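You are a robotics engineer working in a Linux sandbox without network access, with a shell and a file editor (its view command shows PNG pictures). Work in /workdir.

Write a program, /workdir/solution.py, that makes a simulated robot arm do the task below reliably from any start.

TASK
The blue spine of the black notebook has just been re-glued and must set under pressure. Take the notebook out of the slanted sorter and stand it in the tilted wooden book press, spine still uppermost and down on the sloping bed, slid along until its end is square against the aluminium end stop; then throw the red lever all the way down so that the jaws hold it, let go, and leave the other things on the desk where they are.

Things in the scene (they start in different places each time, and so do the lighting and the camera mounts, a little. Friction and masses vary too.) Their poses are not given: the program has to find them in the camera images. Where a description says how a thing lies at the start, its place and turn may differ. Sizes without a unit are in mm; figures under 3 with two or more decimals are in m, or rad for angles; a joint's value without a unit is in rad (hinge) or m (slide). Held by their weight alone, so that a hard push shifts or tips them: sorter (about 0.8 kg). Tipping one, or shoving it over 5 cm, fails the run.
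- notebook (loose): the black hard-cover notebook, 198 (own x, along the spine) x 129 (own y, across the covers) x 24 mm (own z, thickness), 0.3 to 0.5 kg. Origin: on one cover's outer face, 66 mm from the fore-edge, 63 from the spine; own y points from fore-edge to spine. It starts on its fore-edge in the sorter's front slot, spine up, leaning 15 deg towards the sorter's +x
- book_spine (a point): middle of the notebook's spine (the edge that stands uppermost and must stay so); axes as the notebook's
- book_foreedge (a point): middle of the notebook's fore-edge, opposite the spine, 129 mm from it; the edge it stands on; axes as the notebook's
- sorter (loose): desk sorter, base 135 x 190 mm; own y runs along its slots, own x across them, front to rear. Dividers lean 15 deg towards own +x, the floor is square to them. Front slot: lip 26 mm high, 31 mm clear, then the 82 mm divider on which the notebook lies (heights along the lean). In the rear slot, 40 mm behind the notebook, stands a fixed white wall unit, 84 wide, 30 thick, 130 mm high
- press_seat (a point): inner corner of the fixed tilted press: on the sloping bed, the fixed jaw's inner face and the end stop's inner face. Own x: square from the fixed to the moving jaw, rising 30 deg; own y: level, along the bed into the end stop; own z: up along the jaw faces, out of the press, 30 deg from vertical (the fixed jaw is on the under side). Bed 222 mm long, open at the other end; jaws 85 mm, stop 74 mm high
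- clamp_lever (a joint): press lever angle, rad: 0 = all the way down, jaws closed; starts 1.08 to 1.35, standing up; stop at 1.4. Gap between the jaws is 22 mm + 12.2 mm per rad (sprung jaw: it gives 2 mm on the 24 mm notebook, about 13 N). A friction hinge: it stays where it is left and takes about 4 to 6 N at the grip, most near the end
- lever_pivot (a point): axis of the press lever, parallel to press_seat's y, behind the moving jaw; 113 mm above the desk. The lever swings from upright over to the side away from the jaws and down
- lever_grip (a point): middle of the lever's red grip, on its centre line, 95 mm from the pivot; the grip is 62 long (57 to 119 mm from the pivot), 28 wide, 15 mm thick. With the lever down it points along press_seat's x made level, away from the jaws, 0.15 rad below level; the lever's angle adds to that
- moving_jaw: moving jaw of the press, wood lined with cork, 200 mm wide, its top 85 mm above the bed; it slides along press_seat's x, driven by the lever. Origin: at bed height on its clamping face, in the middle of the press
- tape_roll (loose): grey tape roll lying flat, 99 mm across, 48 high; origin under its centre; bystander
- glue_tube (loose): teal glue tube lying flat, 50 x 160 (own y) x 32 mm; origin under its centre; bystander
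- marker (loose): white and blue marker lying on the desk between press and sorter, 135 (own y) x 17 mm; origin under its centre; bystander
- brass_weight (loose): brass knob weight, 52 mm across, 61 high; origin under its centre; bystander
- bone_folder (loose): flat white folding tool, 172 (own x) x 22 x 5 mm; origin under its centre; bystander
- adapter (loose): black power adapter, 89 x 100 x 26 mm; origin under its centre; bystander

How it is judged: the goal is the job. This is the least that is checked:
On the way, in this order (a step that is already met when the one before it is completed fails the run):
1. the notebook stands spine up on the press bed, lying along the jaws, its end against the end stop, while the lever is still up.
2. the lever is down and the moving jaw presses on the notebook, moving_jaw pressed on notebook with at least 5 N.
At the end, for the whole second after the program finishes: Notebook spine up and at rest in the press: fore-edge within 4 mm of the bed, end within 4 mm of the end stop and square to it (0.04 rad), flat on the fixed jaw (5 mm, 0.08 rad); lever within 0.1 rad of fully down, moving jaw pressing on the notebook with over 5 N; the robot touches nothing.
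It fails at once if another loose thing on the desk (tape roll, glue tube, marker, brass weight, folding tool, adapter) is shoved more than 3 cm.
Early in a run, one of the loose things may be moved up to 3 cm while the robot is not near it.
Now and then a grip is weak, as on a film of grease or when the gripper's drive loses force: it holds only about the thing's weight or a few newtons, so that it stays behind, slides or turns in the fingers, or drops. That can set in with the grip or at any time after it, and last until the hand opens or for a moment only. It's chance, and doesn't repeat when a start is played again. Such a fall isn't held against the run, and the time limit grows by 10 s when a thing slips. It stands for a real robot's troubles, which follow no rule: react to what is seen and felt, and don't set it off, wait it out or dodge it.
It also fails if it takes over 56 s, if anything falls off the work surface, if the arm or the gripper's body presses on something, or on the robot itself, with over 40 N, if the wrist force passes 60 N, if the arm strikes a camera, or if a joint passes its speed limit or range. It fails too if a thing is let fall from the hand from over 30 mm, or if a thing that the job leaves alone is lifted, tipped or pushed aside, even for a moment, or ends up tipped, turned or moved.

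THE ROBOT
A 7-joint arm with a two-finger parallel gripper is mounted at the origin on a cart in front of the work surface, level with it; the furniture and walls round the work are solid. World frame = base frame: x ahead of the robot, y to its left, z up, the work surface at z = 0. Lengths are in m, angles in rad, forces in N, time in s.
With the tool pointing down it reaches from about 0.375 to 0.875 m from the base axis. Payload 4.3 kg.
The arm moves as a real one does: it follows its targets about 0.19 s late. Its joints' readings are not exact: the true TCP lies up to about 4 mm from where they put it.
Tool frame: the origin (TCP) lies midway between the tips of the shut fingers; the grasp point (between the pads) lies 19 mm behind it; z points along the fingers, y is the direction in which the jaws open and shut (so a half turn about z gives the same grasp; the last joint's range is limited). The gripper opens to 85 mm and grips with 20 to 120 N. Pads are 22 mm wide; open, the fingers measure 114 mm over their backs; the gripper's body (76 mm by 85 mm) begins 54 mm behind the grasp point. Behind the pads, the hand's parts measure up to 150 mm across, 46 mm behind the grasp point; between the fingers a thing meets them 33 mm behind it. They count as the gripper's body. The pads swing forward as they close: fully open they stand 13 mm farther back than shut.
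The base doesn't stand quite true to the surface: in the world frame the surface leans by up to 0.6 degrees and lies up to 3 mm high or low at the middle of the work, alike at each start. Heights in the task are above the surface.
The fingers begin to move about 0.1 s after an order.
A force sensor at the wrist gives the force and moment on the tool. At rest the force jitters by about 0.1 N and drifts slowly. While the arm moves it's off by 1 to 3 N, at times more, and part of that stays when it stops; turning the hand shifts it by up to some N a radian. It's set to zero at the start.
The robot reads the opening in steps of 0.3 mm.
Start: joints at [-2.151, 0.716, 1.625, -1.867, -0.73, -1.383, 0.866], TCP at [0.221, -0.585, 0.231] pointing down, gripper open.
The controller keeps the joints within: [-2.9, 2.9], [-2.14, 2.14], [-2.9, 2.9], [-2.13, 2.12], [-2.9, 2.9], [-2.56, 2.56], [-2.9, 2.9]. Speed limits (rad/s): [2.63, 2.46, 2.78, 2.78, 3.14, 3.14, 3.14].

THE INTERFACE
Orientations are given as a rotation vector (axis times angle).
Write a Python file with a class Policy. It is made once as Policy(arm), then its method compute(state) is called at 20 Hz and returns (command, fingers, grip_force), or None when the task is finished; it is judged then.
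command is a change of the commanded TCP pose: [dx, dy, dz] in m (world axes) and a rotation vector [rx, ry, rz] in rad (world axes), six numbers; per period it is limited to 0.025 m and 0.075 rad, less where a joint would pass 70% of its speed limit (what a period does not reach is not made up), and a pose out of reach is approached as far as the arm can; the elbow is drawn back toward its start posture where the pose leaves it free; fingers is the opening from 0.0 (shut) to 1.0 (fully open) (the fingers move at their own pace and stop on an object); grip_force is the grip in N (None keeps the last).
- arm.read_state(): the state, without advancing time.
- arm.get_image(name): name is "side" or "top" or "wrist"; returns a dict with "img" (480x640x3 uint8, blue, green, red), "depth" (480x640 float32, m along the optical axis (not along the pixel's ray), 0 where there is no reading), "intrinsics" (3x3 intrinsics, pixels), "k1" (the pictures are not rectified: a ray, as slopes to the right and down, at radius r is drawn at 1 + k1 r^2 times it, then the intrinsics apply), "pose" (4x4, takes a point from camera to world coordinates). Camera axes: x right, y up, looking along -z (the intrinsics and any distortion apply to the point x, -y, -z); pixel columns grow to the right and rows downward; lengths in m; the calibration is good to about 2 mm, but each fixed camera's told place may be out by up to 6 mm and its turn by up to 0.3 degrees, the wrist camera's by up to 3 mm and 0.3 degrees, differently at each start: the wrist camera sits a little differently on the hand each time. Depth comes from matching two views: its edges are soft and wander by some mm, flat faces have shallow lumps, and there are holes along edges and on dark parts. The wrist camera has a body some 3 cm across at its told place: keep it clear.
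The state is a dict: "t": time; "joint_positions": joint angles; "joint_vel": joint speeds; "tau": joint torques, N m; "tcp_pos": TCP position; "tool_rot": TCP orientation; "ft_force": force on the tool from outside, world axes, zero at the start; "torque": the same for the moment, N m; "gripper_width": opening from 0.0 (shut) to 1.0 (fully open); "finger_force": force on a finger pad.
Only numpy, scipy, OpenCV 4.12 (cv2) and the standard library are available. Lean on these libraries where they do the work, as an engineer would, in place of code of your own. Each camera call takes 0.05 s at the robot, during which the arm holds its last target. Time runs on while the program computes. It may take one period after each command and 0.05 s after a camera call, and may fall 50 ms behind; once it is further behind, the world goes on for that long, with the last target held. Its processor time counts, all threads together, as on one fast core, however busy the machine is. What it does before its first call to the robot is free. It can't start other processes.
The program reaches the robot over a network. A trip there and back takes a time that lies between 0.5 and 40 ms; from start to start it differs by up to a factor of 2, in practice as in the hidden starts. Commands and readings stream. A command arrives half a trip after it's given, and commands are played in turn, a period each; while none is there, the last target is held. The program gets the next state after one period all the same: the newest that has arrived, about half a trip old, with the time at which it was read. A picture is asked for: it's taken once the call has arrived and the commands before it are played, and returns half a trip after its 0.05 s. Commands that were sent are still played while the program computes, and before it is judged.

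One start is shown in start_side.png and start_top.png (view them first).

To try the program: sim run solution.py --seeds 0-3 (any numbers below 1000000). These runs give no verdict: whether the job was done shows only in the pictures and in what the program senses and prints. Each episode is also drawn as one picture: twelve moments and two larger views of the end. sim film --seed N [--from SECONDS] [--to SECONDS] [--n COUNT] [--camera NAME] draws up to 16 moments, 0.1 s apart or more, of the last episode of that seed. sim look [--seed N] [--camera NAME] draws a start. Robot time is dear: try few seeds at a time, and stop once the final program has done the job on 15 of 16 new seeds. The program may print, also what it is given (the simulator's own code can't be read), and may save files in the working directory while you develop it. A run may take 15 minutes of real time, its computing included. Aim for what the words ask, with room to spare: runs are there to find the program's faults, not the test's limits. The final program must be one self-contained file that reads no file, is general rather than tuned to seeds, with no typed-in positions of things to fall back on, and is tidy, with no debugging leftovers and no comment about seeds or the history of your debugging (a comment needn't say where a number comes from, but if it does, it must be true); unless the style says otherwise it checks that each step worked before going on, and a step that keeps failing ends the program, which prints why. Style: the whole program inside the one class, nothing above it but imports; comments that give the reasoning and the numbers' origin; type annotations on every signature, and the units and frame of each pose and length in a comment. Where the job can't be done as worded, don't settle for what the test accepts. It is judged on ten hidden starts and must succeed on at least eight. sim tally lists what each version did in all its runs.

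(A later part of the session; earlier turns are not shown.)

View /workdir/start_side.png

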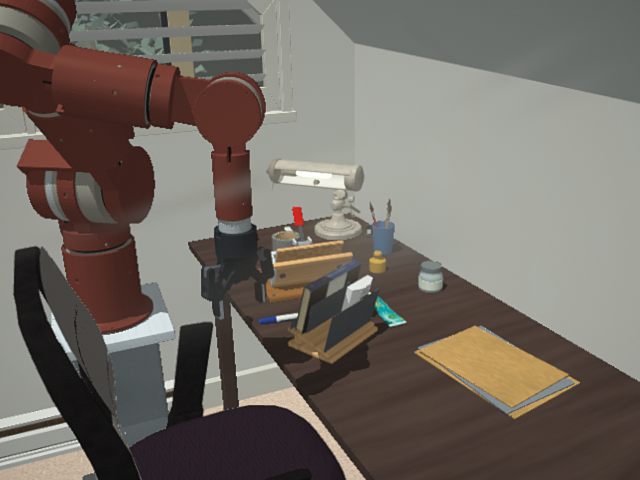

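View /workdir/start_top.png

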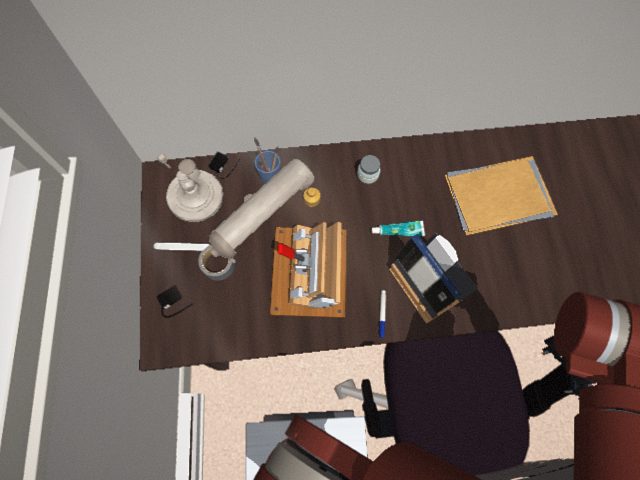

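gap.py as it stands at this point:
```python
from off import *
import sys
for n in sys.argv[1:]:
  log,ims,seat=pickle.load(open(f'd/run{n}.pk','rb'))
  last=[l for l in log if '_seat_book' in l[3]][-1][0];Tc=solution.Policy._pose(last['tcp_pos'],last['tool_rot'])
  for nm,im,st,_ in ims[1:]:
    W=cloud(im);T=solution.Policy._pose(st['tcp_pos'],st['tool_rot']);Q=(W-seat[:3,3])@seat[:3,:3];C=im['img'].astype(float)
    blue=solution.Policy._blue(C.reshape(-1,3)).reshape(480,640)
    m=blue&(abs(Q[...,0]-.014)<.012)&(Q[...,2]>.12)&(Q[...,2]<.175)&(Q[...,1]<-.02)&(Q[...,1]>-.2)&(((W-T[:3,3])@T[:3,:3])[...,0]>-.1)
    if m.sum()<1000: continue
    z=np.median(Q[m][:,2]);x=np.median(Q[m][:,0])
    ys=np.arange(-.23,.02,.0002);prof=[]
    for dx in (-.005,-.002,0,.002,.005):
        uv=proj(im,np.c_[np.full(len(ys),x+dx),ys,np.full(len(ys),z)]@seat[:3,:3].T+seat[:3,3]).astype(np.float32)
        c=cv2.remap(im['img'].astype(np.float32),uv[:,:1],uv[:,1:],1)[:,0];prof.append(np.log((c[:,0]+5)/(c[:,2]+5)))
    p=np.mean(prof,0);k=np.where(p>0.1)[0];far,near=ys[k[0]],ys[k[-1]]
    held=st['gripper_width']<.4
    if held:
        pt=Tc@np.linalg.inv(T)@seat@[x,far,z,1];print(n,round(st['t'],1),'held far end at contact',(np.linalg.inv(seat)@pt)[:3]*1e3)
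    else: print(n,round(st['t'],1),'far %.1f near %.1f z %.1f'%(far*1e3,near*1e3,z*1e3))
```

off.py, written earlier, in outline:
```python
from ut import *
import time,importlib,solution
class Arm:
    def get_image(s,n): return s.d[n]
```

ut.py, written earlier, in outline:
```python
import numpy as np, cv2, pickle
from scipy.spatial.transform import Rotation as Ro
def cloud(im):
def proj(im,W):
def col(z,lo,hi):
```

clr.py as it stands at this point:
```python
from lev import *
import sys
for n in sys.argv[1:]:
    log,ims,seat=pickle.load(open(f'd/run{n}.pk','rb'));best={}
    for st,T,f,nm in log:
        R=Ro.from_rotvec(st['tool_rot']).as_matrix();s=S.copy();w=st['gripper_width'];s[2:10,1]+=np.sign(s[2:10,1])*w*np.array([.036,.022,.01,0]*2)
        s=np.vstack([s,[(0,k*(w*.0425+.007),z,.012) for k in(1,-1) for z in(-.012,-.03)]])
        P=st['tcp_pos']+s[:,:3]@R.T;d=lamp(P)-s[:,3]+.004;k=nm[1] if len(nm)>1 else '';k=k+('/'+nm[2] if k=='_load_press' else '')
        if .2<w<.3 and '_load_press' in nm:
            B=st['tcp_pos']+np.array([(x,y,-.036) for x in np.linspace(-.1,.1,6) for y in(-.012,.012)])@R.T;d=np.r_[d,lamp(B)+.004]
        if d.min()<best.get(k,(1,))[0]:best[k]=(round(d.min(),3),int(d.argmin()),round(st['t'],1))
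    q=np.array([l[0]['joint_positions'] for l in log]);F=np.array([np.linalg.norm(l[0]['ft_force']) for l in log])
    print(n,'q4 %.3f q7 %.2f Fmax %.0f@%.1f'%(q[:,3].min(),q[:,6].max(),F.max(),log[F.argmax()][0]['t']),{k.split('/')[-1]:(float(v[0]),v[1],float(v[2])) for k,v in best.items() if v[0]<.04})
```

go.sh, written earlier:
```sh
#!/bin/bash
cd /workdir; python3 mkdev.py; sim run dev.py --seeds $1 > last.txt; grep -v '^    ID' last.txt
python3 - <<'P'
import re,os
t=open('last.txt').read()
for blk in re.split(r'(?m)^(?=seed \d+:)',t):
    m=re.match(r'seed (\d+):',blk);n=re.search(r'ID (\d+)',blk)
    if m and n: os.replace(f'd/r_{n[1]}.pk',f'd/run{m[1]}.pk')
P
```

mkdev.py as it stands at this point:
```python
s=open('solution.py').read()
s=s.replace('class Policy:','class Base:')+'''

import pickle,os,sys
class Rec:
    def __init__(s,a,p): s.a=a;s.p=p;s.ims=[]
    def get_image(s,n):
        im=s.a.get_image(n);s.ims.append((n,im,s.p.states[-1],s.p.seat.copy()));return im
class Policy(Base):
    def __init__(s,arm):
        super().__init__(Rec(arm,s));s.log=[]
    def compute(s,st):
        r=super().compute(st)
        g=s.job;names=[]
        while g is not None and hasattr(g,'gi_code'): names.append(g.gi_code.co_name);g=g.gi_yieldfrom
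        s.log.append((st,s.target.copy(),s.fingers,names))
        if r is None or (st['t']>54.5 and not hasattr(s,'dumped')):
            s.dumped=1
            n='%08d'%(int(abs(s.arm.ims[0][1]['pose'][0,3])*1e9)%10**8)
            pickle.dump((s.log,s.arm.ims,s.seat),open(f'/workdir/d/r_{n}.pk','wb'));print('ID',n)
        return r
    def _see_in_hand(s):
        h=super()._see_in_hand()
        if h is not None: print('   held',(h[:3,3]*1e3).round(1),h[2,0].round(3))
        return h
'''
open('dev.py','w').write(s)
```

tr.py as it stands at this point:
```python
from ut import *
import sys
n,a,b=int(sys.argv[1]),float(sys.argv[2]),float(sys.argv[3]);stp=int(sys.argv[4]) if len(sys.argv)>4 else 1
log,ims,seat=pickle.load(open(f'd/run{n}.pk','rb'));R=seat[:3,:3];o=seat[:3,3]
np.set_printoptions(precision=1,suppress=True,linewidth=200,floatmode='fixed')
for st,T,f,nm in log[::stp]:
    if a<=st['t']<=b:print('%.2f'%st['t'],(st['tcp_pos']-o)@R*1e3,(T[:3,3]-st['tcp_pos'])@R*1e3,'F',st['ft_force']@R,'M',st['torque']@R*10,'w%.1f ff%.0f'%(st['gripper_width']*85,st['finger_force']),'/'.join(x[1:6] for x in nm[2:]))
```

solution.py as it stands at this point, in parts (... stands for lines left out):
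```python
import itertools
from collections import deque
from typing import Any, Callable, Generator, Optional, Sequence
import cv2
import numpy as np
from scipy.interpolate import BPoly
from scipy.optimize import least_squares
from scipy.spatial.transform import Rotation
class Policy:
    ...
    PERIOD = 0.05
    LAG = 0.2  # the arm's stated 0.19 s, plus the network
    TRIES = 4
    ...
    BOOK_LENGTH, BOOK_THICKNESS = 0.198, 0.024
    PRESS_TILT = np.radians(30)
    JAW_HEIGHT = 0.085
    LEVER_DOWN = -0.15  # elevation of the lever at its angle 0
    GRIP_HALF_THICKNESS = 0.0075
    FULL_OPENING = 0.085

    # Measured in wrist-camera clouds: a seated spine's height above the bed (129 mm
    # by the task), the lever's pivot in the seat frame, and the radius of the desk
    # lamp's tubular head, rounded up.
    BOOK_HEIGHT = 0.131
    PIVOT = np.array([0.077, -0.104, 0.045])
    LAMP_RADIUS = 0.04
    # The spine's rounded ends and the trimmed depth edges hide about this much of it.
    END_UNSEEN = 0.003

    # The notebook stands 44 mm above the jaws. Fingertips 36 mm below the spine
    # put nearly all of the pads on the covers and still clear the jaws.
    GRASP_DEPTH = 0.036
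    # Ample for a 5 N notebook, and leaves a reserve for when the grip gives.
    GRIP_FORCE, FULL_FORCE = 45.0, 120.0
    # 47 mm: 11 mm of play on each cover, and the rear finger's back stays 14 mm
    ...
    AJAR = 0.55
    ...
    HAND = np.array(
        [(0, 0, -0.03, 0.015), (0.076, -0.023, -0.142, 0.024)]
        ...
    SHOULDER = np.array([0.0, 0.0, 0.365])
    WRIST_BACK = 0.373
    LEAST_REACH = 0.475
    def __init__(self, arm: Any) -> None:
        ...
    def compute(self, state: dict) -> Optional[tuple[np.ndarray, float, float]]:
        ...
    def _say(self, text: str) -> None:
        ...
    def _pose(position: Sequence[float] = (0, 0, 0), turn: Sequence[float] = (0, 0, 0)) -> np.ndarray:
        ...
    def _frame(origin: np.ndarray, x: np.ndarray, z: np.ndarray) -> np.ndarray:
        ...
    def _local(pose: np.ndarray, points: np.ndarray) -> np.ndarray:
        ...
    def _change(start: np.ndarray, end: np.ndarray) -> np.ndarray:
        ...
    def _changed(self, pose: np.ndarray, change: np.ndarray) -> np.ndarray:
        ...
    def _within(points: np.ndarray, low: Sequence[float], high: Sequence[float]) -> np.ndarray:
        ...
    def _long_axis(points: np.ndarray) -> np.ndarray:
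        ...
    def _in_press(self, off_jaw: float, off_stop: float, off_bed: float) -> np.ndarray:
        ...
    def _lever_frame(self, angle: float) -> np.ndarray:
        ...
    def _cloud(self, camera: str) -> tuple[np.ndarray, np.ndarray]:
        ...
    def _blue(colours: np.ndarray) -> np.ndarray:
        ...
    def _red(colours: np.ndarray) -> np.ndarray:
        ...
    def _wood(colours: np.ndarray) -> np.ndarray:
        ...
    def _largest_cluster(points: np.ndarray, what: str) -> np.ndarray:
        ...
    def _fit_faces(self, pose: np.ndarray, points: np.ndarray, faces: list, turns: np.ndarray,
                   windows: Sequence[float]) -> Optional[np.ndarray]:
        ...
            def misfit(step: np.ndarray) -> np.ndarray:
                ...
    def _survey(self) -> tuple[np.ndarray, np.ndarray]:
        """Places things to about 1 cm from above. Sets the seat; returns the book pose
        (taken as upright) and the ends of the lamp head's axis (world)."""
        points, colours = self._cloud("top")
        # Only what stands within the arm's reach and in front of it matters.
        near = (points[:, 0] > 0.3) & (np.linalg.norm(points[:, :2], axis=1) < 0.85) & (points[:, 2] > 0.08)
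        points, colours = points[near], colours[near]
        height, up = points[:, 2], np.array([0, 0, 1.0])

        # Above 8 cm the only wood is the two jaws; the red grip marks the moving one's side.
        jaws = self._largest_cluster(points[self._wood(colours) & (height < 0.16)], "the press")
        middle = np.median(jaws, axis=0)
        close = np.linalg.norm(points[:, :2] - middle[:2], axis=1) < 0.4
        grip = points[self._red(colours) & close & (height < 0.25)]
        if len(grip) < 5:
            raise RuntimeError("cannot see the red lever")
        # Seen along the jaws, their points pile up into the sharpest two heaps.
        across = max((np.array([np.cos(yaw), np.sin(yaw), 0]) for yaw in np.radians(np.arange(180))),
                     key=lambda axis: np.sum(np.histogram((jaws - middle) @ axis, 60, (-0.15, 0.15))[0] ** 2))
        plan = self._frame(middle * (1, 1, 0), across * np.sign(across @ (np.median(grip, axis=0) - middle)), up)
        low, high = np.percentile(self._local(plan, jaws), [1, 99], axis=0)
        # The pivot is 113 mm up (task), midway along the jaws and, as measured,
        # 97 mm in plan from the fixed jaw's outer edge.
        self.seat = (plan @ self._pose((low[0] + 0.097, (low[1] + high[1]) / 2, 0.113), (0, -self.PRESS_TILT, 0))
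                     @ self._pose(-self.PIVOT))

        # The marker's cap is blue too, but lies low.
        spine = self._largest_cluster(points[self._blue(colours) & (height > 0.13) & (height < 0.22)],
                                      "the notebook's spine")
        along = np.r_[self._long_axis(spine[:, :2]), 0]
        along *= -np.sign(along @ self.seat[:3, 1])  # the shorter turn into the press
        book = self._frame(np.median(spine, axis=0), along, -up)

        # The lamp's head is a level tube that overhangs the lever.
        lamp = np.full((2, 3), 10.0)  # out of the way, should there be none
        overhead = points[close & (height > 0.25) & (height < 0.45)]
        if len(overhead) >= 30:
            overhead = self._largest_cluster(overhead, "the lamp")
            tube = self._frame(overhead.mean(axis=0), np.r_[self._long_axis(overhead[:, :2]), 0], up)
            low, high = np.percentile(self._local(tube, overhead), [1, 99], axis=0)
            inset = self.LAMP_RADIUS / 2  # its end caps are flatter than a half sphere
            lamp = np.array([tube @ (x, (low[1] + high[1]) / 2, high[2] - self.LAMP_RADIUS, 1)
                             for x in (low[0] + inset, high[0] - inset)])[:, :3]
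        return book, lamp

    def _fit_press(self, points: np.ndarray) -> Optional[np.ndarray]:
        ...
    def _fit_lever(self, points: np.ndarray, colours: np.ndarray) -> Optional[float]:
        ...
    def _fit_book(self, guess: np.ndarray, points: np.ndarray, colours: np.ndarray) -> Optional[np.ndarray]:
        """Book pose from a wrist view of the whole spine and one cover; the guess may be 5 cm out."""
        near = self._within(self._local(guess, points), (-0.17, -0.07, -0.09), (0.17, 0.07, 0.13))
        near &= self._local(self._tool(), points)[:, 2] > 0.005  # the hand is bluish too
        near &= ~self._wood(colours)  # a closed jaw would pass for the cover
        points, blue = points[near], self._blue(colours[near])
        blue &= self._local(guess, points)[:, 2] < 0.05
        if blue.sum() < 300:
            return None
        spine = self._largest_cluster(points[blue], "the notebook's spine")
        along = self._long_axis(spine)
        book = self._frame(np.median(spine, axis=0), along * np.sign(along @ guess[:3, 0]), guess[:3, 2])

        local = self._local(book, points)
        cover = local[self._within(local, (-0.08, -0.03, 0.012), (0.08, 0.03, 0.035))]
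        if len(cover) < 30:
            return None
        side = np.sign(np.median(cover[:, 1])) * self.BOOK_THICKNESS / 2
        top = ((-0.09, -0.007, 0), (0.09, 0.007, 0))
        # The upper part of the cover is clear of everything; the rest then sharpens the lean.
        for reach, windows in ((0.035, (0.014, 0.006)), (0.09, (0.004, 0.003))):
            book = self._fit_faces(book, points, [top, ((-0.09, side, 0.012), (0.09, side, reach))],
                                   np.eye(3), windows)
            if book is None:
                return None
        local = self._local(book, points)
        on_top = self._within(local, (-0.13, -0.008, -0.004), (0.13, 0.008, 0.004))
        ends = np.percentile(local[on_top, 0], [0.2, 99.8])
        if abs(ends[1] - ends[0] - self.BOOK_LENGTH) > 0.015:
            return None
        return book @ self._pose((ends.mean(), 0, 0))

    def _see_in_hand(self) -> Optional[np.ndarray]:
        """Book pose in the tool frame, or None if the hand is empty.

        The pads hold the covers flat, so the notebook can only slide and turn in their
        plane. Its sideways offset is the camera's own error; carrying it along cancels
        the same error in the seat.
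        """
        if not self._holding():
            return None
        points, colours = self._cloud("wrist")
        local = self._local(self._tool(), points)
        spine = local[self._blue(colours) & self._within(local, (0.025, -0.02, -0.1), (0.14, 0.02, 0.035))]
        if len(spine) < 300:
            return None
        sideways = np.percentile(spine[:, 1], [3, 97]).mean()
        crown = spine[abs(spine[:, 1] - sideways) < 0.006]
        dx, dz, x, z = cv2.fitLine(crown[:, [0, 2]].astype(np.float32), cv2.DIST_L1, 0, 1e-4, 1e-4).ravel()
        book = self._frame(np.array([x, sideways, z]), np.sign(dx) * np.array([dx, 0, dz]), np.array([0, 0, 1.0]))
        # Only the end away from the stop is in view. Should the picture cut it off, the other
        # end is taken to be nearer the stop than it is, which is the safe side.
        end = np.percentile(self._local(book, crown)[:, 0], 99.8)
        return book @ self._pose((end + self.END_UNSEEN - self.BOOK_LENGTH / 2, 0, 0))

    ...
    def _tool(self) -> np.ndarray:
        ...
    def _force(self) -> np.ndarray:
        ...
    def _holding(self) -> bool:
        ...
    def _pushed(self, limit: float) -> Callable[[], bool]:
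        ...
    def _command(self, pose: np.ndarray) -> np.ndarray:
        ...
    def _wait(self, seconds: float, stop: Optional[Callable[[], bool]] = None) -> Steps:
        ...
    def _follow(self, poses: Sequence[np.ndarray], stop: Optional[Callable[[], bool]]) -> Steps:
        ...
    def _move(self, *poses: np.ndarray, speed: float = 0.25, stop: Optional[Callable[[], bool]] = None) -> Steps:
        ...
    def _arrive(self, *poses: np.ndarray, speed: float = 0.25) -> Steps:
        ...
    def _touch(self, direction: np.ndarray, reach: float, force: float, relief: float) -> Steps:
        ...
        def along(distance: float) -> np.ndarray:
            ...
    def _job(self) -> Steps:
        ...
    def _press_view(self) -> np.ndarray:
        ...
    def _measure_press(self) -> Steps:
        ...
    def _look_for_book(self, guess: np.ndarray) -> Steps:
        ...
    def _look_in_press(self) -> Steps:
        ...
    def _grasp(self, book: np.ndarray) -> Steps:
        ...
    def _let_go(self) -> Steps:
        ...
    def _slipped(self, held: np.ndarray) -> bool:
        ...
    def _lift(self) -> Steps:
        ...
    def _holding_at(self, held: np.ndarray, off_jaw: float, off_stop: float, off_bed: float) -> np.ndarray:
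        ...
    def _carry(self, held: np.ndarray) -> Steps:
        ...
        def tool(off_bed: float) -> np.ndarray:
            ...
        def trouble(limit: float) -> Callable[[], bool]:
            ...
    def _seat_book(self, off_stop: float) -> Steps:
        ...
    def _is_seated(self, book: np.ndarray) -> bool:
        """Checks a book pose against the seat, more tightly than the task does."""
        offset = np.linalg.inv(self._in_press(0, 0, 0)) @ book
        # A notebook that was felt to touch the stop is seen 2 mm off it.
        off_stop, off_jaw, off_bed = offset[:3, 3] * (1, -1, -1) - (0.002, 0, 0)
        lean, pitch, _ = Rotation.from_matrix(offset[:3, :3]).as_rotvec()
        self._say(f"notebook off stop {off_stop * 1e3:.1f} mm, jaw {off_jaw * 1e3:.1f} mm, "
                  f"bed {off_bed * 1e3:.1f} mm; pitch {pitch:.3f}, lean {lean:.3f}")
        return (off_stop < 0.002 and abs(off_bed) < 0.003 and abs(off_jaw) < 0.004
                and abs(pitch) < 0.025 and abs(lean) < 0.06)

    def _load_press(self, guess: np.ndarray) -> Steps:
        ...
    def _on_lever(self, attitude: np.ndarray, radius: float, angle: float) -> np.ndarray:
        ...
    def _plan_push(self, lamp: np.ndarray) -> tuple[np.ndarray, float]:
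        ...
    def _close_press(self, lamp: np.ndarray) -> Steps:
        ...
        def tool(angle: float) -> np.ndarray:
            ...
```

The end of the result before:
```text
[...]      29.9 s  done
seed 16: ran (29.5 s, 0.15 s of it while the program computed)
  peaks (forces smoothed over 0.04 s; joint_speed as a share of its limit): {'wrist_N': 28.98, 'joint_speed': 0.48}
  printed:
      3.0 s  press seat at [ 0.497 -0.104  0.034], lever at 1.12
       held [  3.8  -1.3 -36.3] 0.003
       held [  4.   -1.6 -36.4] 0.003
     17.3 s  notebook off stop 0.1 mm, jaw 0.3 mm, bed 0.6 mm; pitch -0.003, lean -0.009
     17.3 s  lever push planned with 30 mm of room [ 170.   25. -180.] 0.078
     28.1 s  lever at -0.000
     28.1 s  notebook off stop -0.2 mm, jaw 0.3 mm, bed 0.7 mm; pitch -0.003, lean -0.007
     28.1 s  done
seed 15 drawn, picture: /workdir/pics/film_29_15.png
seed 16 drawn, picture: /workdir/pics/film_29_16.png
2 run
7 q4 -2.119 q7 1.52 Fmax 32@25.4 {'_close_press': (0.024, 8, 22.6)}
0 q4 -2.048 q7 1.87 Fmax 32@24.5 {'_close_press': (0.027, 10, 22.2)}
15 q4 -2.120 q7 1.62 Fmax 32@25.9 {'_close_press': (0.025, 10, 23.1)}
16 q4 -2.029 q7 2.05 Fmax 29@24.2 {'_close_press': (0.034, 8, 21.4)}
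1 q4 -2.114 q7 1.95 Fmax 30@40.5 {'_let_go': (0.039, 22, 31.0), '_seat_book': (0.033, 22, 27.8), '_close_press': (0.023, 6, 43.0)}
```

```bash
cd /workdir; python3 gap.py 7 0 15 16; for n in 7 0 15 16; do python3 tr.py $n 10 20 | grep -B3 -A1 -m1 "touch/wait" | cut -c1-140; done
```

View /workdir/pics/film_29_15.png

```text
7 13.1 held far end at contact [  12.0281 -195.7411  135.3984]
7 18.5 far -196.6 near -1.4 z 130.9
7 29.3 far -196.6 near -1.4 z 130.9
0 12.5 held far end at contact [  12.3947 -196.6287  135.3737]
0 17.8 far -197.4 near -1.6 z 130.9
0 28.5 far -197.4 near -1.6 z 130.8
15 13.5 held far end at contact [  11.9906 -197.0907  134.46  ]
15 18.7 far -198.0 near -2.8 z 130.6
15 29.9 far -198.0 near -2.6 z 130.6
16 12.1 held far end at contact [  11.113  -196.8774  135.3322]
16 17.3 far -197.2 near -1.6 z 130.9
16 28.1 far -197.2 near -1.6 z 131.0
15.77 [ 13.5 -96.2  98.8] [-0.0  1.6 -0.4] F [-1.6  0.8 -2.2] M [0.3 6.9 0.0] w23.0 ff44 seat_/touch
15.82 [ 13.5 -95.9  98.8] [-0.0  1.7 -0.4] F [-1.6  0.3 -2.4] M [-1.2  7.0  0.0] w23.0 ff44 seat_/touch
15.87 [ 13.5 -95.8  98.9] [-0.1  0.0 -0.4] F [-1.6 -1.8 -1.4] M [-5.3  7.4  0.1] w23.0 ff44 seat_/touch
15.92 [ 13.5 -95.8  99.0] [-0.1 -0.0 -0.5] F [-1.8 -2.6 -1.4] M [-6.4  7.6  0.1] w23.0 ff44 seat_/touch/wait
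15.97 [ 13.5 -95.7  99.0] [-0.1 -0.1 -0.6] F [-2.0 -4.6 -0.5] M [-10.7   7.8   0.1] w23.0 ff44 seat_/touch/wait
15.06 [ 15.3 -97.6  99.3] [ 0.3  1.7 -0.4] F [-2.9  2.0 -3.2] M [0.8 8.9 0.1] w23.0 ff45 seat_/touch
15.11 [ 15.5 -97.3  99.2] [ 0.1  1.7 -0.4] F [-2.9  2.0 -3.1] M [0.9 8.9 0.1] w23.0 ff45 seat_/touch
15.16 [ 15.6 -97.0  99.2] [ 0.1  0.0 -0.4] F [-3.4 -0.5 -2.2] M [-4.3  9.7  0.2] w23.0 ff45 seat_/touch
15.21 [ 15.6 -97.0  99.3] [ 0.0 -0.0 -0.4] F [-3.3 -0.9 -2.0] M [-4.7  9.2 -0.1] w23.0 ff45 seat_/touch/wait
15.26 [ 15.6 -97.0  99.3] [ 0.0 -0.1 -0.5] F [-3.4 -2.5 -1.6] M [-8.1  9.5 -0.1] w23.0 ff45 seat_/touch/wait
15.93 [  12.0 -100.1   97.0] [-0.2  1.8  0.0] F [-1.8  0.5 -2.4] M [-0.2  7.3  0.1] w23.0 ff44 seat_/touch
15.97 [ 12.0 -99.8  97.0] [-0.2  1.8  0.0] F [-1.7  0.5 -2.2] M [-0.3  7.3  0.2] w23.0 ff44 seat_/touch
16.02 [ 12.1 -99.6  97.0] [-0.2 -0.0  0.0] F [-2.0 -2.3 -1.3] M [-6.2  7.5  0.2] w23.0 ff44 seat_/touch
16.07 [ 12.1 -99.6  97.1] [-0.2 -0.0 -0.1] F [-2.0 -2.2 -1.8] M [-5.8  7.7  0.4] w23.0 ff45 seat_/touch/wait
16.12 [ 12.1 -99.6  97.1] [-0.2 -0.1 -0.1] F [-1.9 -5.4 -0.5] M [-11.7   7.8   0.4] w23.0 ff45 seat_/touch/wait
14.59 [ 13.5 -97.2  99.0] [-0.1  1.7 -0.4] F [-0.5 -1.2 -4.9] M [-1.5  5.4 -1.1] w23.0 ff45 seat_/touch
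14.64 [ 13.5 -96.9  99.0] [-0.1  1.7 -0.4] F [-0.5 -1.2 -4.9] M [-1.5  5.2 -1.1] w23.0 ff44 seat_/touch
14.69 [ 13.5 -96.7  99.0] [-0.1 -0.0 -0.4] F [-0.7 -4.2 -3.6] M [-7.4  5.8 -1.1] w23.0 ff45 seat_/touch
14.74 [ 13.5 -96.6  99.1] [-0.0 -0.1 -0.5] F [-0.6 -6.4 -3.5] M [-10.9   5.6  -1.4] w23.0 ff45 seat_/touch/wait
14.79 [ 13.5 -96.6  99.3] [-0.0 -0.1 -0.7] F [-0.8 -6.5 -3.8] M [-11.7   5.6  -1.4] w23.0 ff45 seat_/touch/wait
```

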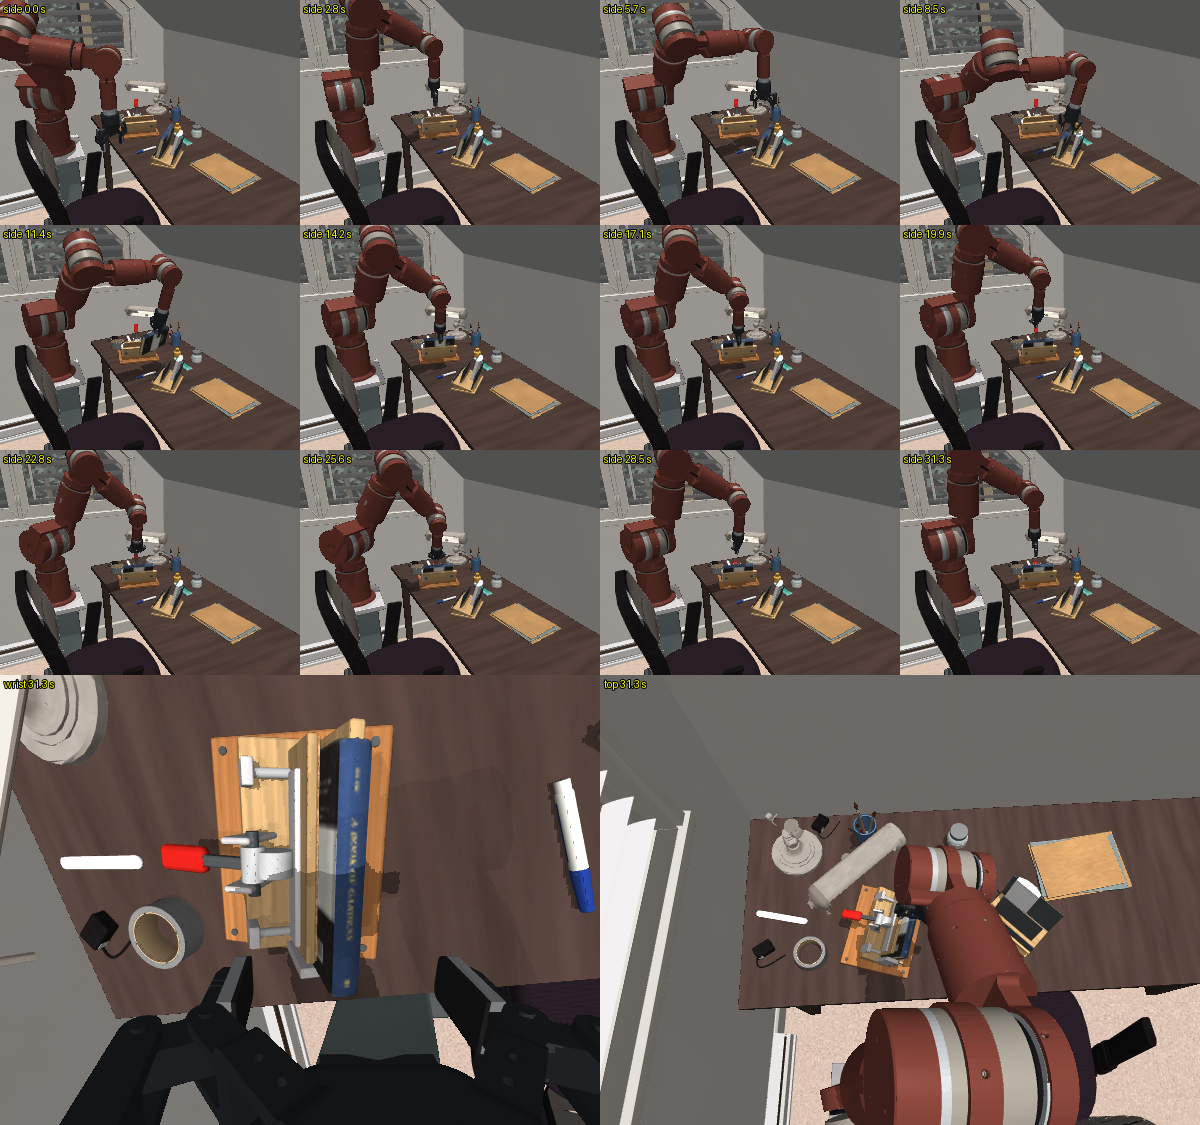

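```bash
cd /workdir; python3 - <<'E'
s=open('solution.py').read()
def rep(a,b,n=1):
    global s
    assert s.count(a)>=1,a
    s=s.replace(a,b)
rep('''        return book @ self._pose((ends.mean(), 0, 0))
''','''        # The camera looks straight down on the far end, but sees the near one at a slant.
        return book @ self._pose((ends[1] - self.SEEN_HALF_LENGTH, 0, 0))
''')
rep("end + self.END_UNSEEN - self.BOOK_LENGTH / 2","end - self.SEEN_HALF_LENGTH")
rep('''    # The spine's rounded ends and the trimmed depth edges hide about this much of it.
    END_UNSEEN = 0.003
''','''    # Also measured, on notebooks felt to touch the stop: with the depth edges trimmed,
    # the spine seems to end this far from its middle.
    SEEN_HALF_LENGTH = 0.0975
''')
rep('''        # A notebook that was felt to touch the stop is seen 2 mm off it.
        off_stop, off_jaw, off_bed = offset[:3, 3] * (1, -1, -1) - (0.002, 0, 0)
''','''        off_stop, off_jaw, off_bed = offset[:3, 3] * (1, -1, -1)
''')
rep("off_stop < 0.002 and","off_stop < 0.0025 and")
open('solution.py','w').write(s)
s=open('mkdev.py').read()
s=s.replace("            s.dumped=1\n","            s.dumped=1\n            if r is None: s.arm.get_image('top')\n")
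open('mkdev.py','w').write(s)
E
cat > re.py.txt <<'E'
E
cat > redo.py <<'E'
from off import *
import sys
for n in sys.argv[1:]:
    log,ims,seat=pickle.load(open(f'd/run{n}.pk','rb'))
    p=mk({'st':ims[0][2],'top':ims[0][1]});b,l=p._survey();c=p.seat.copy();p.seat=seat
    print(n,'coarse',p._local(seat,c[:3,3])*1e3,Ro.from_matrix(c[:3,:3].T@seat[:3,:3]).magnitude().round(3))
    for nm,im,st,_ in ims[2:]:
        if nm!='wrist':continue
        p.arm.d['wrist']=im;p.states.append(st)
        if st['gripper_width']<.4: print('   held',p._see_in_hand()[:3,3]*1e3)
        elif abs(p._local(seat,st['tcp_pos'])[0])<.06: p._is_seated(p._fit_book(p._in_press(0,0,0),*p._cloud('wrist')))
        else: r=p._fit_book(b,*p._cloud('wrist'));print('   book',p._local(r,b[:3,3])*1e3,Ro.from_matrix(r[:3,:3]).as_euler('ZYX',degrees=True))
E
rm re.py.txt; python3 redo.py 0 1 7 15 16
```

```text
Traceback (most recent call last):
  File "/workdir/redo.py", line 6, in <module>
    print(n,'coarse',p._local(seat,c[:3,3])*1e3,Ro.from_matrix(c[:3,:3].T@seat[:3,:3]).magnitude().round(3))
                                                ^^^^^^^^^^^^^^^^^^^^^^^^^^^^^^^^^^^^^^^^^^^^^^^^^^^^^^^^
AttributeError: 'float' object has no attribute 'round'
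```

```bash
cd /workdir; sed -i 's/.magnitude().round(3)/.magnitude()/' redo.py; python3 redo.py 0 1 7 15 16
```

```text
0 coarse [ 9.3591 -6.8925 -1.9553] 0.0011009500502229957
   book [11.4155 -1.4196  0.2941] [  56.9178    0.0911 -164.6602]
   held [  2.2321   0.3996 -36.0157]
   held [  1.9163   0.6178 -36.1419]
 17.8 s  notebook off stop 0.4 mm, jaw -0.3 mm, bed 0.5 mm; pitch -0.002, lean 0.000
 28.5 s  notebook off stop 0.6 mm, jaw -0.6 mm, bed 0.5 mm; pitch -0.002, lean 0.011
1 coarse [ 8.9604 -0.3459 -4.4589] 0.030328665192289637
   book [15.9885 -7.1001  9.4744] [  37.7854    0.2646 -164.6801]
   book [13.3793 -8.5203 10.0665] [  37.6162    0.2589 -162.045 ]
   held [-13.8391  -2.1604 -55.2204]
   book [20.0626 -5.1177  8.9371] [  37.9127    0.1936 -164.3576]
   held [ -2.6101  -2.648  -37.3132]
   held [ -2.5007  -2.7258 -37.3939]
 32.7 s  notebook off stop -0.8 mm, jaw -0.6 mm, bed -0.2 mm; pitch -0.004, lean 0.002
 44.9 s  notebook off stop 0.1 mm, jaw -0.9 mm, bed -0.2 mm; pitch -0.006, lean 0.018
7 coarse [ 7.2487 -1.7387 -1.1111] 0.004011781782779893
   book [18.4749 -2.3657 -1.2188] [  57.2558    0.2224 -164.9605]
   held [  2.3499  -1.6752 -36.4848]
   held [  2.3207  -1.5686 -36.5547]
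 18.5 s  notebook off stop -0.5 mm, jaw 0.2 mm, bed 0.6 mm; pitch -0.005, lean -0.001
 29.3 s  notebook off stop -0.2 mm, jaw 0.1 mm, bed 0.5 mm; pitch -0.006, lean 0.001
15 coarse [ 3.4956  4.4758 -1.9026] 0.051325356561521256
   book [-0.9086 -3.0014  6.8339] [  45.8191    0.4023 -164.6575]
   held [  0.0292  -3.3132 -37.8941]
   held [  0.1584  -3.152  -38.0052]
 18.7 s  notebook off stop 0.4 mm, jaw -0.2 mm, bed 0.4 mm; pitch -0.009, lean -0.001
 29.9 s  notebook off stop 1.2 mm, jaw 0.1 mm, bed 0.5 mm; pitch -0.012, lean -0.006
16 coarse [ 1.5938 -0.2912  1.2058] 0.01063386033784974
   book [-9.0804 -5.6864 -1.582 ] [  56.1469    0.3044 -165.002 ]
   held [  2.2604  -1.3413 -36.2985]
   held [  2.5072  -1.5809 -36.389 ]
 17.3 s  notebook off stop 0.2 mm, jaw 0.3 mm, bed 0.6 mm; pitch -0.003, lean -0.009
 28.1 s  notebook off stop 0.5 mm, jaw 0.4 mm, bed 0.7 mm; pitch -0.003, lean -0.007
```

```bash
cd /workdir; python3 - <<'E'
s=open('solution.py').read()
def rep(a,b,n=1):
    global s
    assert s.count(a)>=1,a
    s=s.replace(a,b)
rep("97 mm in plan from the fixed jaw's outer edge.","91 mm in plan from the fixed jaw's outer edge as this camera sees it.")
rep("low[0] + 0.097","low[0] + 0.091")
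rep('''        book = self._frame(np.median(spine, axis=0), along, -up)
''','''        book = self._frame(np.median(spine, axis=0), along, -up)
        book = book @ self._pose((np.percentile(self._local(book, spine)[:, 0], [1, 99]).mean(), 0, 0))
''')
open('solution.py','w').write(s)
E
cat > ba.py <<'E'
from ut import *
import sys
T=[]
for n in sys.argv[1:]:
    log,ims,seat=pickle.load(open(f'd/run{n}.pk','rb'));a,b=[cv2.resize(i[1]['img'][130:360,140:520],None,fx=1.3,fy=1.3) for i in (ims[0],ims[-1])]
    T.append(np.hstack([a,b,cv2.convertScaleAbs(cv2.absdiff(a,b),alpha=2)]))
cv2.imwrite('m.png',np.vstack(T))
E
./go.sh 20-25 | grep -v "drawn\|printed"; python3 clr.py 20 21 22 23 24 25; python3 ba.py 20 21 22 23 24 25
```

View /workdir/m.png

```text
seed 20: ran (29.36 s, 0.68 s of it while the program computed)
  peaks (forces smoothed over 0.04 s; joint_speed as a share of its limit): {'wrist_N': 24.75, 'joint_speed': 0.52}
      3.2 s  press seat at [ 0.439 -0.148  0.035], lever at 1.16
       held [  4.8  -0.6 -36.5] 0.005
       held [  4.9  -0.7 -36.5] 0.005
     18.1 s  notebook off stop 0.1 mm, jaw -0.4 mm, bed -0.1 mm; pitch -0.006, lean 0.002
     18.1 s  lever push planned with 30 mm of room [ 180.   20. -150.] 0.095
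     27.9 s  lever at 0.001
     27.9 s  notebook off stop -0.1 mm, jaw -0.3 mm, bed -0.1 mm; pitch -0.004, lean 0.001
     27.9 s  done
seed 21: ran (30.62 s, 0.69 s of it while the program computed)
  peaks (forces smoothed over 0.04 s; joint_speed as a share of its limit): {'wrist_N': 30.68, 'joint_speed': 0.45}
      3.4 s  press seat at [ 0.445 -0.025  0.034], lever at 1.34
       held [  2.4  -0.8 -35.7] 0.004
       held [  2.6  -0.5 -35.7] 0.003
     18.3 s  notebook off stop -0.4 mm, jaw 0.1 mm, bed 0.0 mm; pitch -0.001, lean -0.005
     18.3 s  lever push planned with 30 mm of room [ 180.   25. -180.] 0.078
     29.2 s  lever at -0.005
     29.2 s  notebook off stop -0.2 mm, jaw 0.1 mm, bed 0.1 mm; pitch -0.004, lean 0.001
     29.2 s  done
seed 22: ran (30.48 s, 0.68 s of it while the program computed)
  peaks (forces smoothed over 0.04 s; joint_speed as a share of its limit): {'wrist_N': 24.97, 'joint_speed': 0.46}
      3.4 s  press seat at [ 0.492 -0.073  0.033], lever at 1.20
       held [  4.2  -0.6 -35.4] -0.001
       held [  4.2  -0.7 -35.5] 0.0
     18.3 s  notebook off stop -1.4 mm, jaw -0.3 mm, bed -0.3 mm; pitch 0.001, lean 0.004
     18.3 s  lever push planned with 24 mm of room [ 160.   35. -180.] 0.078
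     29.0 s  lever at 0.001
     29.0 s  notebook off stop -1.6 mm, jaw -0.3 mm, bed -0.2 mm; pitch 0.001, lean 0.004
     29.0 s  done
seed 23: ran (30.1 s, 0.62 s of it while the program computed)
  peaks (forces smoothed over 0.04 s; joint_speed as a share of its limit): {'wrist_N': 27.02, 'joint_speed': 0.4}
      3.3 s  press seat at [ 0.484 -0.076  0.034], lever at 1.09
       held [  3.1  -0.3 -35.7] 0.003
       held [  3.3  -0.2 -35.6] 0.002
     17.8 s  notebook off stop -0.7 mm, jaw -0.1 mm, bed 0.5 mm; pitch -0.004, lean 0.002
     17.8 s  lever push planned with 30 mm of room [ 160.   25. -180.] 0.078
     28.7 s  lever at -0.001
     28.7 s  notebook off stop -0.4 mm, jaw 0.1 mm, bed 0.5 mm; pitch -0.005, lean -0.002
     28.7 s  done
seed 24: ran (35.81 s, 0.11 s of it while the program computed)
  peaks (forces smoothed over 0.04 s; joint_speed as a share of its limit): {'wrist_N': 26.62, 'joint_speed': 0.48}
      2.9 s  press seat at [ 0.484 -0.059  0.032], lever at 1.33
      8.2 s  the grip is giving; squeezing harder
      9.1 s  the grip in the sorter did not hold
       held [  0.4  -3.  -37.4] 0.004
       held [  0.9  -3.  -37.2] 0.001
     23.7 s  notebook off stop 0.2 mm, jaw -0.1 mm, bed 0.6 mm; pitch -0.001, lean -0.003
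     23.7 s  lever push planned with 24 mm of room [ 160.   35. -180.] 0.078
     34.4 s  lever at 0.009
     34.4 s  notebook off stop -0.1 mm, jaw -0.4 mm, bed 0.5 mm; pitch -0.001, lean 0.006
     34.4 s  done
seed 25: ran (30.17 s, 0.28 s of it while the program computed)
  peaks (forces smoothed over 0.04 s; joint_speed as a share of its limit): {'wrist_N': 31.58, 'joint_speed': 0.47}
      2.8 s  press seat at [ 0.406 -0.113  0.035], lever at 1.17
       held [  4.9  -2.6 -36.2] 0.002
       held [  4.9  -2.5 -36.3] 0.003
     17.8 s  notebook off stop -1.5 mm, jaw -0.2 mm, bed -0.1 mm; pitch 0.001, lean -0.000
     17.8 s  lever push planned with 30 mm of room [ 180.   25. -180.] 0.078
     28.7 s  lever at 0.003
     28.7 s  notebook off stop -1.5 mm, jaw -0.4 mm, bed -0.0 mm; pitch 0.000, lean 0.007
     28.7 s  done
6 run
20 q4 -2.100 q7 1.44 Fmax 26@24.7 {}
21 q4 -2.118 q7 1.93 Fmax 32@25.2 {'_close_press': (0.023, 11, 23.0)}
22 q4 -2.096 q7 1.62 Fmax 26@25.1 {'_close_press': (0.029, 8, 22.4)}
23 q4 -2.093 q7 1.98 Fmax 28@24.8 {'_close_press': (0.035, 10, 22.3)}
24 q4 -2.112 q7 1.62 Fmax 27@30.4 {'_close_press': (0.03, 8, 27.8)}
25 q4 -2.092 q7 1.67 Fmax 33@24.8 {}
```

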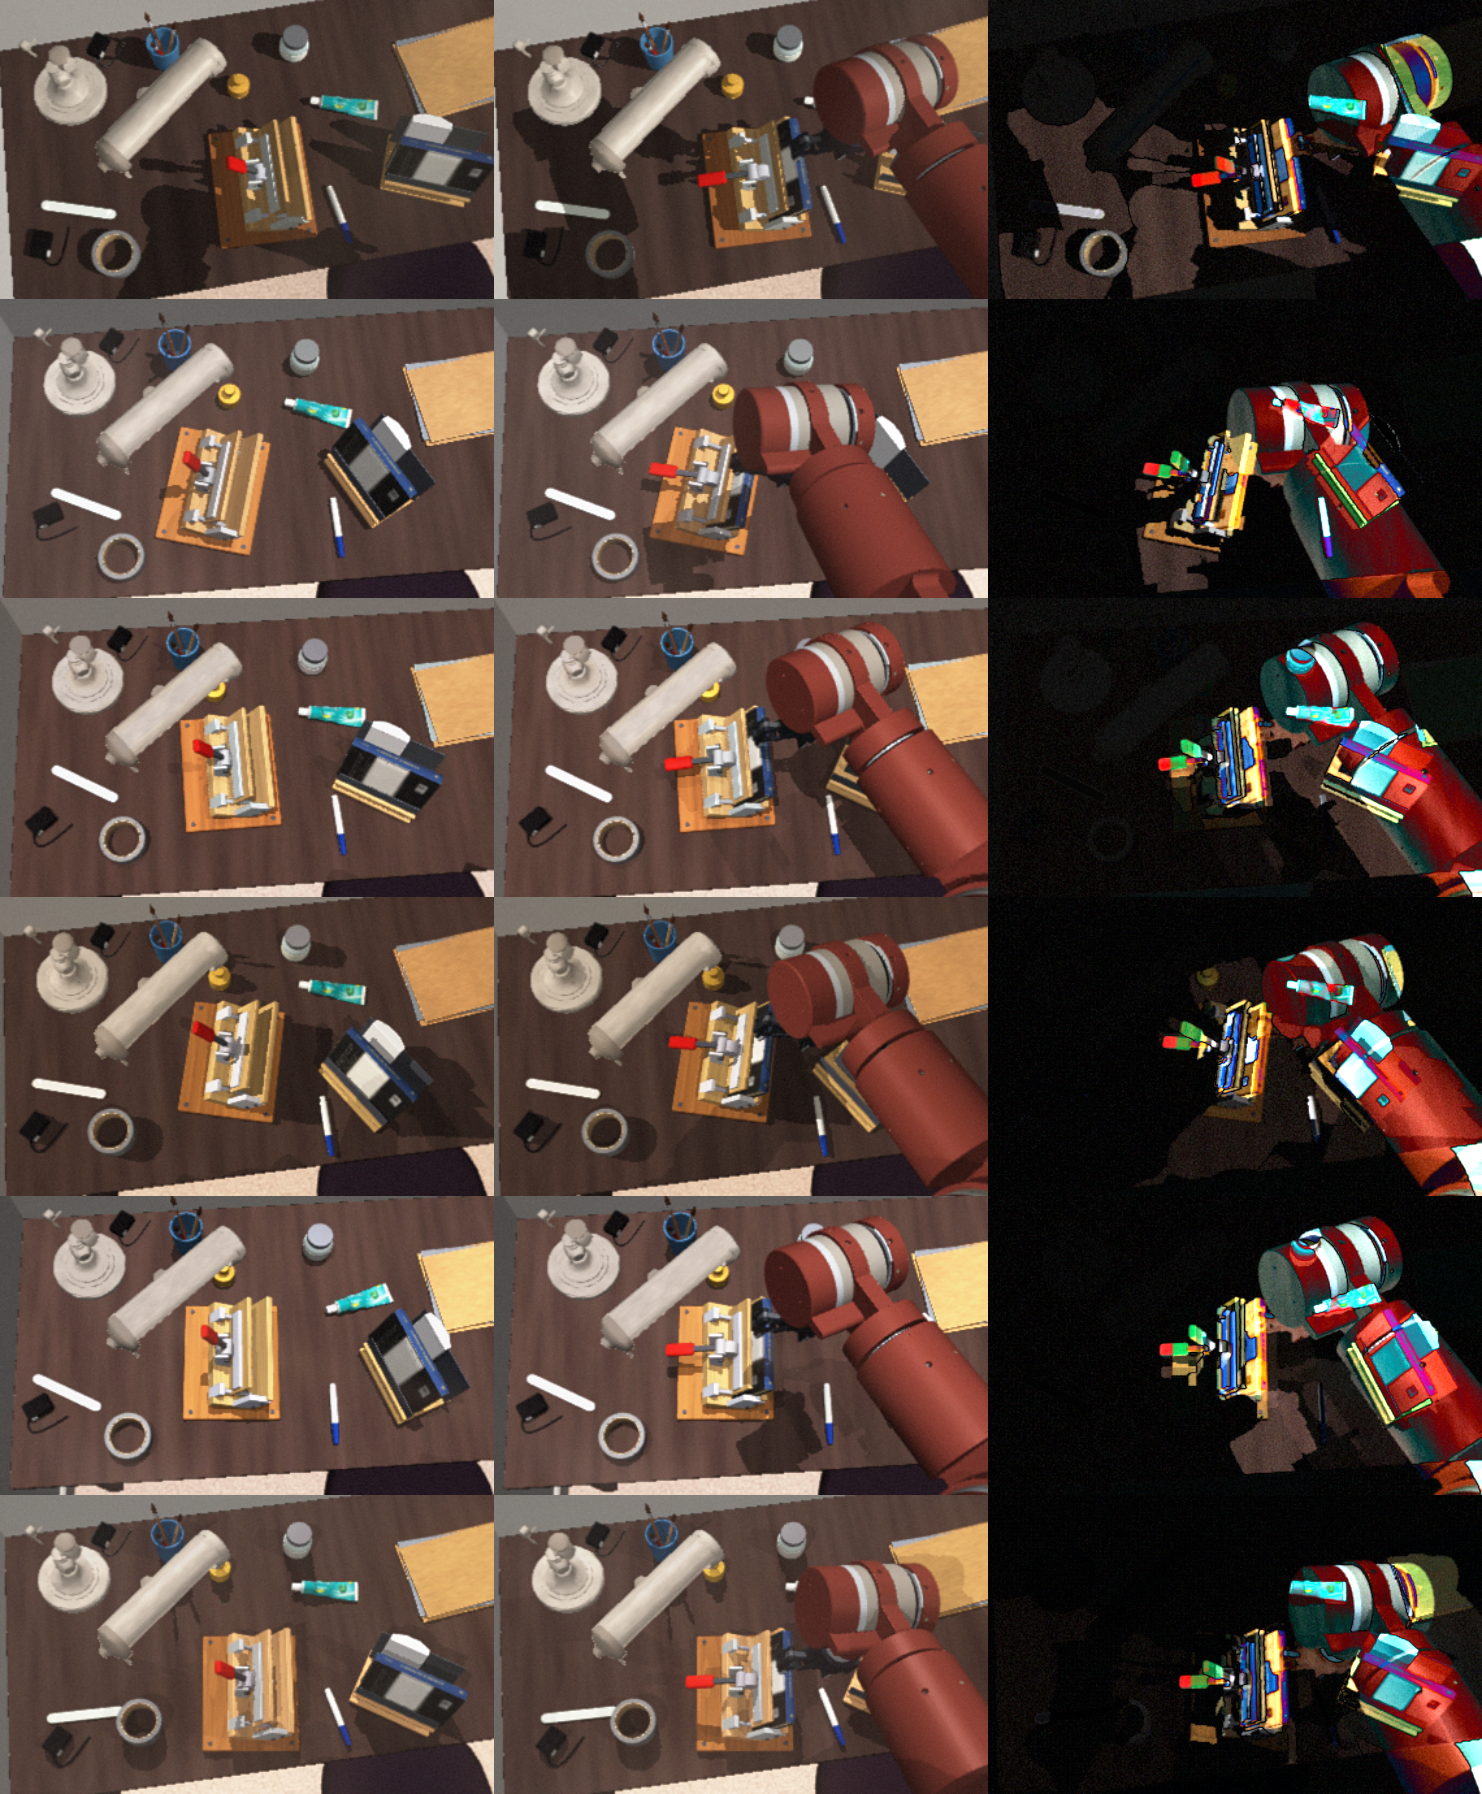

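```bash
cd /workdir; python3 tr.py 24 7.8 9.1 | cut -c1-150; cat > ff.py <<'E'
from ut import *
import sys
for n in sys.argv[1:]:
    log,ims,seat=pickle.load(open(f'd/run{n}.pk','rb'));o={};prev=None;seg=[]
    for st,T,f,nm in log:
        k=nm[2] if len(nm)>2 else ''
        if k!=prev: seg.append([k,[]]);prev=k
        seg[-1][1].append(st)
    s=''
    for k,S in seg:
        if k in('_grasp','_lift','_carry'):
            F=np.array([x['ft_force'] for x in S]);F0=F[len(F)//2] if k=='_grasp' else F[-1]
            s+=' %s %.1fs lat %.1f z %.1f..%.1f'%(k,S[-1]['t']-S[0]['t'],np.linalg.norm((F-F0)[:,:2],axis=1).max(),(F-F0)[:,2].min(),(F-F0)[:,2].max())
            if k=='_carry':
                Q=np.array([(x['tcp_pos']-seat[:3,3])@seat[:3,:3] for x in S]);e=Q[(Q[:,2]<.186)&(Q[:,0]>0)];s+=' entry x %.1f..%.1f'%(e[:,0].min()*1e3,e[:,0].max()*1e3)
    print(n,s)
E
python3 ff.py 0 7 15 16 20 21 22 23 24 25
```

```text
7.80 [-246.1  -69.6  260.9] [ 2.4 -0.6 -1.3] F [-0.7 -0.3 -0.1] M [-0.6  1.6  0.7] w28.6 ff0 grasp/wait
7.85 [-246.4  -69.4  261.4] [ 2.7 -0.7 -1.8] F [-2.5 -0.0 -2.2] M [-1.1  3.7  0.8] w23.0 ff44 grasp/wait
7.90 [-246.5  -69.3  261.7] [ 2.8 -0.9 -2.1] F [-2.5 -0.5 -2.6] M [-1.3  3.2  1.1] w23.0 ff44 grasp/wait
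7.95 [-246.3  -69.0  261.6] [ 2.6 -1.1 -1.9] F [-2.6 -0.5 -2.6] M [-1.3  3.6  1.0] w23.0 ff44 grasp/wait
8.00 [-245.9  -69.0  261.3] [ 2.2 -1.2 -1.7] F [-2.8 -0.8  4.0] M [-0.9  8.3  1.4] w23.0 ff45 grasp/wait
8.05 [-245.5  -69.0  261.1] [ 1.9 -1.1 -1.3] F [-2.3 -0.1  3.3] M [0.1 6.6 0.9] w23.0 ff45 lift/move/follo
8.10 [-245.2  -69.2  260.9] [ 1.8 -1.1 -0.2] F [-2.8 -0.7 -0.4] M [-1.3  5.2  1.3] w23.0 ff34 lift/move/follo
8.15 [-244.8  -69.4  260.6] [ 2.0 -1.1  2.3] F [-2.7 -0.4  2.4] M [-0.6  7.3  1.2] w23.3 ff19 lift/move/follo
8.20 [-244.3  -69.7  260.3] [ 2.7 -1.2  6.2] F [-3.0 -0.9  2.1] M [-1.0  7.4  1.4] w23.3 ff18 lift/move/follo
8.25 [-243.9  -69.8  260.1] [ 3.7 -1.7 11.5] F [-3.1 -0.7  2.3] M [-1.5  7.6  1.5] w23.3 ff18 lift/move/follo
8.30 [-243.2  -69.9  260.0] [ 5.0 -2.3 17.9] F [-3.0 -0.3 -0.8] M [-1.4  5.3  1.2] w23.3 ff17 lift/move/follo
8.35 [-242.3  -70.2  260.3] [ 6.1 -2.8 25.0] F [-2.7 -0.3 -1.3] M [-1.2  4.6  1.1] w23.3 ff17 lift/move/follo
8.40 [-241.3  -70.8  261.7] [ 7.4 -3.1 31.3] F [-2.7 -1.1 -1.7] M [-2.2  4.8  1.4] w23.3 ff16 lift/move/follo
8.45 [-240.6  -70.4  264.9] [ 9.0 -4.3 35.8] F [-2.4 -1.5 -1.6] M [-2.4  4.5  1.7] w23.3 ff14 lift/move/follo
8.50 [-240.0  -69.6  270.2] [10.6 -5.9 37.8] F [-1.4 -0.3 -2.0] M [-1.0  2.1  1.1] w23.3 ff12 lift/move/follo
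8.55 [-239.0  -69.7  277.3] [11.5 -6.5 37.1] F [-1.5  0.3 -1.8] M [-0.4  1.6  0.8] w23.3 ff10 lift/move/follo
8.60 [-237.3  -71.0  285.4] [11.3 -5.8 34.1] F [-1.5  0.0 -1.9] M [-0.6  2.2  0.8] w23.0 ff16 lift/move/follo
8.65 [-235.0  -73.0  294.0] [10.0 -4.1 29.1] F [-0.5 -0.3 -1.4] M [-0.7  2.4  0.7] w22.2 ff17 lift/move/follo
8.70 [-232.4  -75.1  302.4] [ 8.0 -2.4 22.9] F [-0.6 -0.7  0.2] M [-0.7  1.7  0.7] w14.6 ff0 lift/move/follo
8.75 [-229.8  -76.7  309.9] [ 5.7 -0.8 16.4] F [-0.3 -1.0  0.7] M [-0.7  1.6  0.7] w6.7 ff0 lift/move/follo
8.80 [-227.6  -77.8  316.1] [ 3.5  0.3 10.3] F [-0.6 -1.3  0.7] M [-0.6  1.7  0.7] w0.6 ff0 lift/move/follo
8.85 [-225.9  -78.5  320.8] [1.9 1.0 5.6] F [-0.5 -1.0  1.2] M [-0.7  1.6  0.7] w0.0 ff0 lift/wait
8.90 [-224.9  -78.8  323.9] [0.8 1.3 2.5] F [-0.6 -0.8  0.8] M [-0.6  1.6  0.7] w0.0 ff0 lift/wait
8.95 [-224.3  -78.8  325.5] [0.3 1.2 0.9] F [-0.6 -0.3  0.5] M [-0.6  1.7  0.6] w0.0 ff0 lift/wait
9.00 [-224.0  -78.6  326.1] [-0.0  1.1  0.3] F [-0.5 -0.6  0.5] M [-0.6  1.7  0.6] w0.0 ff0 lift/wait
9.05 [-223.7  -78.4  326.1] [-0.3  0.8  0.3] F [-0.6 -0.5  0.4] M [-0.5  1.7  0.6] w0.0 ff0 lift/wait
9.10 [-223.5  -78.1  326.0] [-0.5  0.6  0.4] F [-0.5 -0.5  0.3] M [-0.5  1.6  0.5] w0.0 ff0 let_g/wait
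0  _grasp 2.9s lat 6.0 z -4.0..7.6 _lift 1.0s lat 7.4 z -1.9..16.1 _carry 2.9s lat 3.9 z -0.6..1.9 entry x 17.4..20.1
7  _grasp 2.9s lat 1.6 z -3.5..0.9 _lift 1.0s lat 3.0 z -1.6..5.5 _carry 3.0s lat 2.5 z -0.8..1.7 entry x 15.7..17.1
15  _grasp 2.9s lat 5.1 z -3.7..1.3 _lift 1.0s lat 1.0 z -1.8..1.0 _carry 2.9s lat 2.2 z -0.8..1.7 entry x 15.2..16.0
16  _grasp 2.9s lat 10.7 z -4.9..4.9 _lift 1.0s lat 6.7 z -1.6..11.0 _carry 2.7s lat 2.0 z -0.7..1.3 entry x 13.8..16.6
20  _grasp 2.9s lat 4.6 z -3.7..1.1 _lift 1.0s lat 2.0 z -1.8..0.4 _carry 2.9s lat 3.6 z -0.6..2.0 entry x 15.2..17.3
21  _grasp 3.0s lat 2.1 z -3.0..1.0 _lift 1.0s lat 4.2 z -1.7..6.5 _carry 2.8s lat 2.4 z -0.8..1.9 entry x 18.2..18.9
22  _grasp 2.9s lat 1.3 z -3.1..1.4 _lift 1.0s lat 4.9 z -1.2..9.9 _carry 2.7s lat 2.3 z -0.4..2.4 entry x 15.2..17.3
23  _grasp 2.9s lat 5.4 z -3.5..16.5 _lift 1.0s lat 7.2 z -1.2..21.0 _carry 2.6s lat 2.5 z -0.9..1.4 entry x 15.1..18.0
24  _grasp 2.9s lat 3.5 z -3.2..2.4 _lift 1.0s lat 3.1 z -2.9..1.6 _grasp 2.9s lat 5.6 z -3.2..2.6 _lift 1.0s lat 2.7 z -1.9..0.6 _carry 2.8s lat 2.5 z -0.2..2.2 entry x 15.4..16.2
25  _grasp 2.9s lat 3.7 z -1.7..4.7 _lift 1.0s lat 5.2 z -1.0..15.0 _carry 2.7s lat 2.2 z -1.0..1.5 entry x 13.5..16.3
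```

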